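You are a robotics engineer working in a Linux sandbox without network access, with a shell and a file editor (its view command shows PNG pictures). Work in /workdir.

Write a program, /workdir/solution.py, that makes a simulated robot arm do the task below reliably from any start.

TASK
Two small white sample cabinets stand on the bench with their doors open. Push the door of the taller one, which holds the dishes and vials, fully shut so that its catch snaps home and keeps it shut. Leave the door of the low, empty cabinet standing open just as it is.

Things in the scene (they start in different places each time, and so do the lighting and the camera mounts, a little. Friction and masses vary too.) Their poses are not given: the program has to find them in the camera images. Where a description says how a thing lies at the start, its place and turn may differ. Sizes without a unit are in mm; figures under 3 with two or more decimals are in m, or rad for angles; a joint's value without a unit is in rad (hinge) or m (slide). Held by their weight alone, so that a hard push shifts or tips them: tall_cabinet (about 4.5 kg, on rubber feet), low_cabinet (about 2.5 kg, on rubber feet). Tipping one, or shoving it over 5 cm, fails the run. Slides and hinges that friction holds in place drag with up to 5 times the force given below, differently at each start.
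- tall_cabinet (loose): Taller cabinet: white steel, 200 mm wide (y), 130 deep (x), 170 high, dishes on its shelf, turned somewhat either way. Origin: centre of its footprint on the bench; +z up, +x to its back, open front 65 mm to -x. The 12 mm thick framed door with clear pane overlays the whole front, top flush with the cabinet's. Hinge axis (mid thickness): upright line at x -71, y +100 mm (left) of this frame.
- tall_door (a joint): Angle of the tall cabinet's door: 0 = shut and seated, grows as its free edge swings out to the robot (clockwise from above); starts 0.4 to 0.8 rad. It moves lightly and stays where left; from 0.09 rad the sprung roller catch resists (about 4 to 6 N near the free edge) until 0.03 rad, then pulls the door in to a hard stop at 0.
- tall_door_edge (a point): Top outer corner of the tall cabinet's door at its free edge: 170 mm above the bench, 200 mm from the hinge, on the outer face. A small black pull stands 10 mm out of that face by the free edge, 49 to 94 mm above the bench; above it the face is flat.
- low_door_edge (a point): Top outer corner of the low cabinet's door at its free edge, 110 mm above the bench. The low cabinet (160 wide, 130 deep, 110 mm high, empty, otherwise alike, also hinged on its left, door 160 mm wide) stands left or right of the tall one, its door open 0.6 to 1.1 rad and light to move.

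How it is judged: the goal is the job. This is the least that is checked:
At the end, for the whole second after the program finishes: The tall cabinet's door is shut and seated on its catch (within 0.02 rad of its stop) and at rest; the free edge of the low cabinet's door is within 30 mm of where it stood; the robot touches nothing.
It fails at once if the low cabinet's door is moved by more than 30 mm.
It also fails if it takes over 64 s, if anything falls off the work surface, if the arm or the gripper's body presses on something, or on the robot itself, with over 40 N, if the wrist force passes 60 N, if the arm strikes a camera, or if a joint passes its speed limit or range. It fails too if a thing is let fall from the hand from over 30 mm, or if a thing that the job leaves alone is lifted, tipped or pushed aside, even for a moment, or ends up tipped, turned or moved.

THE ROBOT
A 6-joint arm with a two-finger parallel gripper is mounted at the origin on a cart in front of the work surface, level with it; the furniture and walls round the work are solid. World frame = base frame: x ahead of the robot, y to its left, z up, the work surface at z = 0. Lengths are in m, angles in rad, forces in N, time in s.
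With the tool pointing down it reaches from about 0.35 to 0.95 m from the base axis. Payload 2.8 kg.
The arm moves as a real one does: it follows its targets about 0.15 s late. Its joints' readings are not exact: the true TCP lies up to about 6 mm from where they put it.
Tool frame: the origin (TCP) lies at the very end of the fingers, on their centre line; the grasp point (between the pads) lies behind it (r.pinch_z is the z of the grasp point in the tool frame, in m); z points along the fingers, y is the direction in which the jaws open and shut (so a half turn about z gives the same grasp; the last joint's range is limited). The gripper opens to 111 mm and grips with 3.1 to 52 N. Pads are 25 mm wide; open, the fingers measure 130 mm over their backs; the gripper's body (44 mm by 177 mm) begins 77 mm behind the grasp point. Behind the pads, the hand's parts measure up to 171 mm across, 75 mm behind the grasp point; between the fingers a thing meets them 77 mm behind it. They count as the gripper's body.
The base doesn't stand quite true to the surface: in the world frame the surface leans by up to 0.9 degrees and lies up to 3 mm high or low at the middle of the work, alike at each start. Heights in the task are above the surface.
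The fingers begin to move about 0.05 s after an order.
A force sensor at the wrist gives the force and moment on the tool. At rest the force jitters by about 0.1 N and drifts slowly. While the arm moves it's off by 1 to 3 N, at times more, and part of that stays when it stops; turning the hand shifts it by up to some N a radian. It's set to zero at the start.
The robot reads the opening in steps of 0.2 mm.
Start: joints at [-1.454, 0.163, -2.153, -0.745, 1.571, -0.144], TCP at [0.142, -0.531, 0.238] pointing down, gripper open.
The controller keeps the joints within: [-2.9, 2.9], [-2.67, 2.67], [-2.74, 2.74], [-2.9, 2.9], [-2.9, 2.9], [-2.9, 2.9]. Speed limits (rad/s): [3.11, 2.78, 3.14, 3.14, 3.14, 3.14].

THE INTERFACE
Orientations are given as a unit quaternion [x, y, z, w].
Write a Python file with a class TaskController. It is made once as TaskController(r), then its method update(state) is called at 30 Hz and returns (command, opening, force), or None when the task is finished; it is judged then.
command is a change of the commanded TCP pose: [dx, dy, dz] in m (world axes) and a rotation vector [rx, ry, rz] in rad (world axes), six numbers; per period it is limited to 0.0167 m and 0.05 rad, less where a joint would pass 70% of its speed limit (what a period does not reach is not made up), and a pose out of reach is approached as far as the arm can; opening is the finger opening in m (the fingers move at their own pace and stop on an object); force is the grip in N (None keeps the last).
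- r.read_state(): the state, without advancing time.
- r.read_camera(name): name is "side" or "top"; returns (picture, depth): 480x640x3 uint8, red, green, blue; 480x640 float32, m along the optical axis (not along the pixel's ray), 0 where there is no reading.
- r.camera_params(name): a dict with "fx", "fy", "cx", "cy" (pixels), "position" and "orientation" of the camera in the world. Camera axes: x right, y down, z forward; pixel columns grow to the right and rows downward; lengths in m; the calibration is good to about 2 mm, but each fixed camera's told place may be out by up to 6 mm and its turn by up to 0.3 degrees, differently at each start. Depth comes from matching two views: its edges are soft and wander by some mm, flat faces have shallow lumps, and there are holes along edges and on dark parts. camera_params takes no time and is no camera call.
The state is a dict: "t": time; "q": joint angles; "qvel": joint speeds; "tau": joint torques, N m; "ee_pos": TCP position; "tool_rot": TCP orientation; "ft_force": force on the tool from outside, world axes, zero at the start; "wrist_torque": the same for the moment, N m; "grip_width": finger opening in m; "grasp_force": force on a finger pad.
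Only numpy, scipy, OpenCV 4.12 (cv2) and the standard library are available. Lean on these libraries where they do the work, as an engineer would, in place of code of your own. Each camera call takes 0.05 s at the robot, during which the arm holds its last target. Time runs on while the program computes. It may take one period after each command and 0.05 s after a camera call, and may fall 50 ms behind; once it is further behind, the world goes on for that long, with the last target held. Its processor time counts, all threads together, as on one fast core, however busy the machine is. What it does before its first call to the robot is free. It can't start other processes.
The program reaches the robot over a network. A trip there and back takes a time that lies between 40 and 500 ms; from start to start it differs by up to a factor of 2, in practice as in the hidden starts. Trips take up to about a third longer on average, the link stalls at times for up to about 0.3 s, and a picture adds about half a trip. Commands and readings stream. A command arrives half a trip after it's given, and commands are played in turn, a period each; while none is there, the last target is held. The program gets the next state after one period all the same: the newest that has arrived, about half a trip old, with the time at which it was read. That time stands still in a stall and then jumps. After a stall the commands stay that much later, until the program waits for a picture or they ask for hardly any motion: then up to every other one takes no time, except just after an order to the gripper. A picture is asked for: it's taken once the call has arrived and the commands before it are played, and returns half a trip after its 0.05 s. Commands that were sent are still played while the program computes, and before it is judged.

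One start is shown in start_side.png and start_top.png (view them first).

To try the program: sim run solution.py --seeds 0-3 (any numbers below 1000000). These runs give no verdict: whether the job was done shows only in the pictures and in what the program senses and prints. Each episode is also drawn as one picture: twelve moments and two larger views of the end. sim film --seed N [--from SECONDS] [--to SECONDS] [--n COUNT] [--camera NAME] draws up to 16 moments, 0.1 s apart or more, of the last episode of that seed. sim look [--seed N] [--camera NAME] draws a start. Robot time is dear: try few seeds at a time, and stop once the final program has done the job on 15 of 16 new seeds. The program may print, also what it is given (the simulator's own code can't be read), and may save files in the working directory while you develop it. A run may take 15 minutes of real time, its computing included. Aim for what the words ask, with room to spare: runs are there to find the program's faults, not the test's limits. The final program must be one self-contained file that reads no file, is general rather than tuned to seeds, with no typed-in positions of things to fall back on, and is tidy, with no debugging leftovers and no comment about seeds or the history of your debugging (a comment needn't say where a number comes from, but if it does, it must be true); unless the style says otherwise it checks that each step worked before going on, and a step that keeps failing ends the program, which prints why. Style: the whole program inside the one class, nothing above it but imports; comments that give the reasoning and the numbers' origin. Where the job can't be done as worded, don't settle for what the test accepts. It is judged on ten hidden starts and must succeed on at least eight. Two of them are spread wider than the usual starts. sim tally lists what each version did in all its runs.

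View /workdir/start_side.png

View /workdir/start_top.png

```bash
cd /workdir; ls -la; sim --help; sim run --help; sim look --help; python3 -c "import matplotlib; print(matplotlib.__version__)"; python3 -V
```

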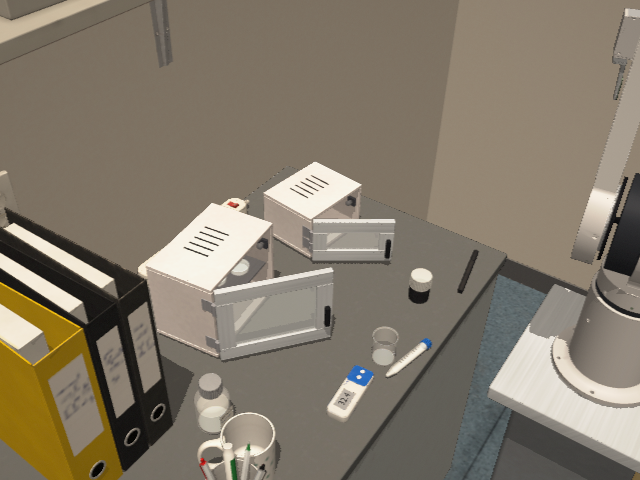

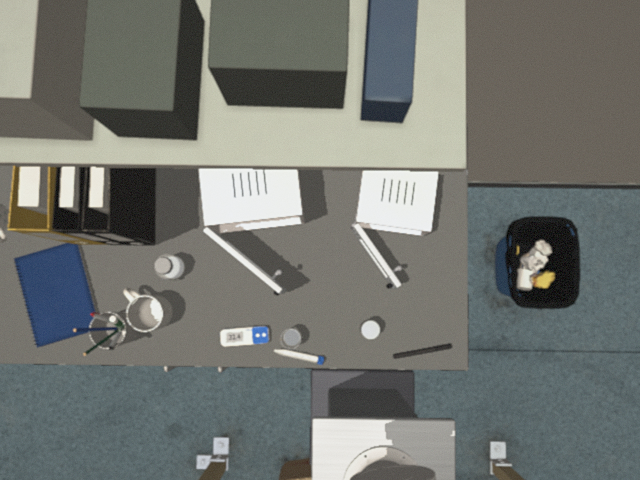

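```text
total 848
drwxr-xr-x  3 agent agent   4096 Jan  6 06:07 .
drwxr-xr-x 23 root  root    4096 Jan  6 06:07 ..
drwxr-xr-x  2 agent agent   4096 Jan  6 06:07 pics
-rw-r--r--  1 agent agent 363347 Jan  1  1970 start_side.png
-rw-r--r--  1 agent agent 489936 Jan  1  1970 start_top.png
usage: sim [-h] {run,look,film,tally} ...

positional arguments:
  {run,look,film,tally}

options:
  -h, --help            show this help message and exit
usage: sim run [-h] [--seeds SEEDS] [--film] program

positional arguments:
  program

options:
  -h, --help     show this help message and exit
  --seeds SEEDS
  --film
usage: sim look [-h] [--seed SEED] [--camera CAMERA]

options:
  -h, --help       show this help message and exit
  --seed SEED
  --camera CAMERA
Python 3.13.15
Traceback (most recent call last):
  File "<string>", line 1, in <module>
    import matplotlib; print(matplotlib.__version__)
    ^^^^^^^^^^^^^^^^^
ModuleNotFoundError: No module named 'matplotlib'
```

```bash
cd /workdir; cat > grab.py <<'E'
import numpy as np, pickle, time, os
class TaskController:
    def __init__(s,r):
        s.r=r
    def update(s,st):
        d={'st':st}
        for c in('top','side'):
            d[c]=[s.r.read_camera(c) for i in range(3)]
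            d[c+'p']=s.r.camera_params(c)
        os.makedirs('data',exist_ok=True)
        n=len(os.listdir('data'))
        pickle.dump(d,open('data/%d_%d.pkl'%(n,os.getpid()),'wb'))
        print(n,st,d['topp'],d['sidep'],s.r.pinch_z, s.r.read_state()['t'])
        return None
E
time sim run grab.py --seeds 0-7; ls data pics
```

```text
seed 0: ran (5.34 s)
  peaks (forces smoothed over 0.04 s; joint_speed as a share of its limit): {'wrist_N': 0.02, 'joint_speed': 0.0}
  printed:
    0 {'t': 0.0, 'q': array([-1.45440305,  0.16307822, -2.15380812, -0.74448914,  1.570804  ,
           -0.14442587]), 'qvel': array([ 0.00095538, -0.00071267, -0.00218533, -0.00202231, -0.00211555,
           -0.00031496]), 'tau': array([-2.42714457e-01, -3.03823644e+01,  2.22437503e+01, -4.38651556e+00,
           -1.54158572e-02,  9.75284440e-03]), 'ee_pos': array([ 0.14176144, -0.53095798,  0.23784711]), 'tool_rot': array([ 7.93054623e-01, -6.09150001e-01, -5.55253287e-04, -5.76546956e-04]), 'ft_force': array([0., 0., 0.]), 'wrist_torque': array([-3.92222105e-05, -5.51869032e-04,  3.33831317e-04]), 'grasp_force': 0.0, 'grip_width': 0.110911} {'fx': 638.9038797036147, 'fy': 638.9038797036147, 'cx': 320.1350364643847, 'cy': 243.32900925769178, 'position': array([0.43439844, 0.15742652, 1.43372681]), 'orientation': array([ 0.70762505, -0.70579338,  0.02252271, -0.02480377])} {'fx': 709.67190088589, 'fy': 709.67190088589, 'cx': 314.79795441423255, 'cy': 241.53438454277887, 'position': array([-0.06989457,  0.99183866,  0.95794029]), 'orientation': array([-0.24871011,  0.86795167, -0.40961364,  0.13046015])} -0.0115 3.825
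seed 1: ran (5.43 s)
  peaks (forces smoothed over 0.04 s; joint_speed as a share of its limit): {'wrist_N': 0.02, 'joint_speed': 0.0}
  printed:
    2 {'t': 0.0, 'q': array([-1.45439102,  0.16308924, -2.15382489, -0.74450111,  1.5708074 ,
           -0.14439405]), 'qvel': array([-0.00058453,  0.00037286, -0.00185689, -0.0011882 ,  0.00216954,
            0.00162805]), 'tau': array([-2.37422053e-01, -3.04143676e+01,  2.22558294e+01, -4.38289117e+00,
            1.15530575e-02,  2.27177876e-02]), 'ee_pos': array([ 0.14176794, -0.53095045,  0.23783575]), 'tool_rot': array([ 7.93048590e-01, -6.09157845e-01, -5.59564337e-04, -5.83392354e-04]), 'ft_force': array([0., 0., 0.]), 'wrist_torque': array([0.00639648, 0.00426407, 0.00241026]), 'grasp_force': 0.0, 'grip_width': 0.110911} {'fx': 638.9038797036147, 'fy': 638.9038797036147, 'cx': 320.1350364643847, 'cy': 243.32900925769178, 'position': array([0.4342187 , 0.14675687, 1.42919147]), 'orientation': array([-0.70008451,  0.71374555, -0.01549502,  0.01445256])} {'fx': 709.67190088589, 'fy': 709.67190088589, 'cx': 314.79795441423255, 'cy': 241.53438454277887, 'position': array([-0.05253976,  0.99672203,  0.98133636]), 'orientation': array([-0.24306934,  0.87362675, -0.40358893,  0.1216946 ])} -0.0115 3.9083
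seed 2: ran (5.5 s)
  peaks (forces smoothed over 0.04 s; joint_speed as a share of its limit): {'wrist_N': 0.02, 'joint_speed': 0.0}
  printed:
    3 {'t': 0.0, 'q': array([-1.45437483,  0.16308966, -2.15381716, -0.74449026,  1.57079431,
           -0.1443844 ]), 'qvel': array([-0.00086222, -0.00101747,  0.00146076, -0.00029207,  0.00109053,
           -0.00195236]), 'tau': array([-2.42626783e-01, -3.04358804e+01,  2.22427966e+01, -4.38700209e+00,
           -1.32013475e-02, -1.75893963e-02]), 'ee_pos': array([ 0.14177365, -0.5309496 ,  0.23783683]), 'tool_rot': array([ 7.93050584e-01, -6.09155246e-01, -5.65492617e-04, -5.80087492e-04]), 'ft_force': array([0., 0., 0.]), 'wrist_torque': array([-9.81931621e-05,  9.29268199e-04,  7.00755064e-04]), 'grasp_force': 0.0, 'grip_width': 0.110911} {'fx': 638.9038797036147, 'fy': 638.9038797036147, 'cx': 320.1350364643847, 'cy': 243.32900925769178, 'position': array([0.42020958, 0.13909859, 1.45788976]), 'orientation': array([-0.69617196,  0.7171388 , -0.01978296,  0.02579098])} {'fx': 709.67190088589, 'fy': 709.67190088589, 'cx': 314.79795441423255, 'cy': 241.53438454277887, 'position': array([-0.04741285,  0.99169214,  0.97644984]), 'orientation': array([-0.25177722,  0.87025931, -0.40143947,  0.13454852])} -0.0115 3.975
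seed 3: ran (4.87 s)
  peaks (forces smoothed over 0.04 s; joint_speed as a share of its limit): {'wrist_N': 0.02, 'joint_speed': 0.0}
  printed:
    1 {'t': 0.0, 'q': array([-1.4543865 ,  0.16308749, -2.15382917, -0.74449163,  1.57082359,
           -0.14440039]), 'qvel': array([-0.00122895,  0.00109293,  0.00028838,  0.0001512 , -0.00069869,
           -0.00142943]), 'tau': array([-2.63053310e-01, -3.04720242e+01,  2.22372984e+01, -4.35962161e+00,
           -1.68468970e-03, -3.50922014e-03]), 'ee_pos': array([ 0.14177359, -0.53094529,  0.23783259]), 'tool_rot': array([ 7.93051891e-01, -6.09153540e-01, -5.57946672e-04, -5.93341409e-04]), 'ft_force': array([0., 0., 0.]), 'wrist_torque': array([-0.00503559,  0.00078871,  0.00383876]), 'grasp_force': 0.0, 'grip_width': 0.110911} {'fx': 638.9038797036147, 'fy': 638.9038797036147, 'cx': 320.1350364643847, 'cy': 243.32900925769178, 'position': array([0.4355088 , 0.13869574, 1.45295389]), 'orientation': array([-0.70238951,  0.71134075, -0.01509814,  0.02038023])} {'fx': 709.67190088589, 'fy': 709.67190088589, 'cx': 314.79795441423255, 'cy': 241.53438454277887, 'position': array([-0.07042683,  0.98925131,  0.9729101 ]), 'orientation': array([-0.2799906 ,  0.86206392, -0.40386545,  0.1238699 ])} -0.0115 3.3917
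seed 4: ran (4.65 s)
  peaks (forces smoothed over 0.04 s; joint_speed as a share of its limit): {'wrist_N': 0.02, 'joint_speed': 0.0}
  printed:
    5 {'t': 0.0, 'q': array([-1.45438819,  0.16308975, -2.15382055, -0.74448198,  1.57080991,
           -0.14440121]), 'qvel': array([-0.00040154,  0.00050762, -0.00058871, -0.00208951, -0.00128657,
            0.00021474]), 'tau': array([-2.46883000e-01, -3.04548164e+01,  2.22371891e+01, -4.37732383e+00,
           -3.50274240e-02, -1.33645388e-02]), 'ee_pos': array([ 0.14176974, -0.53094757,  0.23783335]), 'tool_rot': array([ 7.93051628e-01, -6.09153880e-01, -5.63995618e-04, -5.89751635e-04]), 'ft_force': array([0., 0., 0.]), 'wrist_torque': array([ 0.00089328, -0.00167072,  0.00781815]), 'grasp_force': 0.0, 'grip_width': 0.110911} {'fx': 638.9038797036147, 'fy': 638.9038797036147, 'cx': 320.1350364643847, 'cy': 243.32900925769178, 'position': array([0.43644193, 0.14497937, 1.42580246]), 'orientation': array([-0.6949534 ,  0.71822284, -0.0253959 ,  0.02346853])} {'fx': 709.67190088589, 'fy': 709.67190088589, 'cx': 314.79795441423255, 'cy': 241.53438454277887, 'position': array([-0.06352763,  0.99799005,  0.98179708]), 'orientation': array([-0.26893639,  0.86193578, -0.41181972,  0.1230628 ])} -0.0115 3.1333
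seed 5: ran (5.43 s)
  peaks (forces smoothed over 0.04 s; joint_speed as a share of its limit): {'wrist_N': 0.02, 'joint_speed': 0.0}
  printed:
    4 {'t': 0.0, 'q': array([-1.45438559,  0.163077  , -2.15382368, -0.74450997,  1.5708122 ,
           -0.14441633]), 'qvel': array([ 0.00044693,  0.00233046, -0.00104096, -0.00308305,  0.00042754,
           -0.00034997]), 'tau': array([-2.44468952e-01, -3.04995465e+01,  2.22127442e+01, -4.36607516e+00,
           -4.15777145e-02,  1.13529038e-02]), 'ee_pos': array([ 0.14177232, -0.53095289,  0.23784492]), 'tool_rot': array([ 7.93057034e-01, -6.09146867e-01, -5.50060832e-04, -5.77067284e-04]), 'ft_force': array([0., 0., 0.]), 'wrist_torque': array([-0.00752412, -0.00264632, -0.00064191]), 'grasp_force': 0.0, 'grip_width': 0.110911} {'fx': 638.9038797036147, 'fy': 638.9038797036147, 'cx': 320.1350364643847, 'cy': 243.32900925769178, 'position': array([0.41056928, 0.14502508, 1.45556   ]), 'orientation': array([-0.69951785,  0.71362574, -0.02602778,  0.02712258])} {'fx': 709.67190088589, 'fy': 709.67190088589, 'cx': 314.79795441423255, 'cy': 241.53438454277887, 'position': array([-0.04144636,  0.98659349,  0.96727703]), 'orientation': array([-0.24597375,  0.8748302 , -0.39720524,  0.12805092])} -0.0115 3.9
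seed 6: ran (4.86 s)
  peaks (forces smoothed over 0.04 s; joint_speed as a share of its limit): {'wrist_N': 0.02, 'joint_speed': 0.0}
  printed:
    6 {'t': 0.0, 'q': array([-1.45440413,  0.16307502, -2.15382412, -0.74449679,  1.57079032,
           -0.14438648]), 'qvel': array([-0.00136199,  0.00190022,  0.00020873, -0.00226534, -0.00097218,
            0.00038087]), 'tau': array([-2.54472026e-01, -3.04573923e+01,  2.22411818e+01, -4.35445287e+00,
            1.01555430e-02,  1.09037875e-02]), 'ee_pos': array([ 0.14175707, -0.53095298,  0.23784291]), 'tool_rot': array([ 7.93042298e-01, -6.09166044e-01, -5.61965275e-04, -5.73611063e-04]), 'ft_force': array([0., 0., 0.]), 'wrist_torque': array([ 0.00093063, -0.00503526,  0.003472  ]), 'grasp_force': 0.0, 'grip_width': 0.110911} {'fx': 638.9038797036147, 'fy': 638.9038797036147, 'cx': 320.1350364643847, 'cy': 243.32900925769178, 'position': array([0.41834062, 0.12629728, 1.45644707]), 'orientation': array([ 0.71508766, -0.69833028,  0.01899636, -0.02497211])} {'fx': 709.67190088589, 'fy': 709.67190088589, 'cx': 314.79795441423255, 'cy': 241.53438454277887, 'position': array([-0.0672832 ,  0.98666563,  0.98216271]), 'orientation': array([-0.26562123,  0.86900467, -0.39731658,  0.12812407])} -0.0115 3.3667
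seed 7: ran (3.82 s)
  peaks (forces smoothed over 0.04 s; joint_speed as a share of its limit): {'wrist_N': 0.02, 'joint_speed': 0.0}
  printed:
    7 {'t': 0.0, 'q': array([-1.45439972,  0.16309016, -2.15382668, -0.74451459,  1.57081001,
           -0.14441243]), 'qvel': array([-1.04615084e-03,  6.44289314e-05,  1.62340390e-04, -8.94976590e-04,
            1.58769763e-03, -1.60215830e-03]), 'tau': array([ -0.24751671, -30.4298762 ,  22.22140046,  -4.33117801,
            -0.03190176,  -0.03394969]), 'ee_pos': array([ 0.14176418, -0.53095384,  0.23783735]), 'tool_rot': array([ 7.93051540e-01, -6.09154012e-01, -5.54865856e-04, -5.80445311e-04]), 'ft_force': array([0., 0., 0.]), 'wrist_torque': array([ 0.00593367, -0.00206823, -0.00547859]), 'grasp_force': 0.0, 'grip_width': 0.110911} {'fx': 638.9038797036147, 'fy': 638.9038797036147, 'cx': 320.1350364643847, 'cy': 243.32900925769178, 'position': array([0.43557042, 0.1556976 , 1.42596719]), 'orientation': array([-0.70134806,  0.7123158 , -0.02510562,  0.0093164 ])} {'fx': 709.67190088589, 'fy': 709.67190088589, 'cx': 314.79795441423255, 'cy': 241.53438454277887, 'position': array([-0.06803845,  0.97284972,  0.9521272 ]), 'orientation': array([-0.27287777,  0.86099196, -0.41021464,  0.1263112 ])} -0.0115 2.3917
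8 run
data:
0_873.pkl
1_877.pkl
2_874.pkl
3_875.pkl
4_911.pkl
5_908.pkl
6_914.pkl
7_917.pkl

pics:

real	0m26.711s
user	0m0.026s
sys	0m0.008s
```

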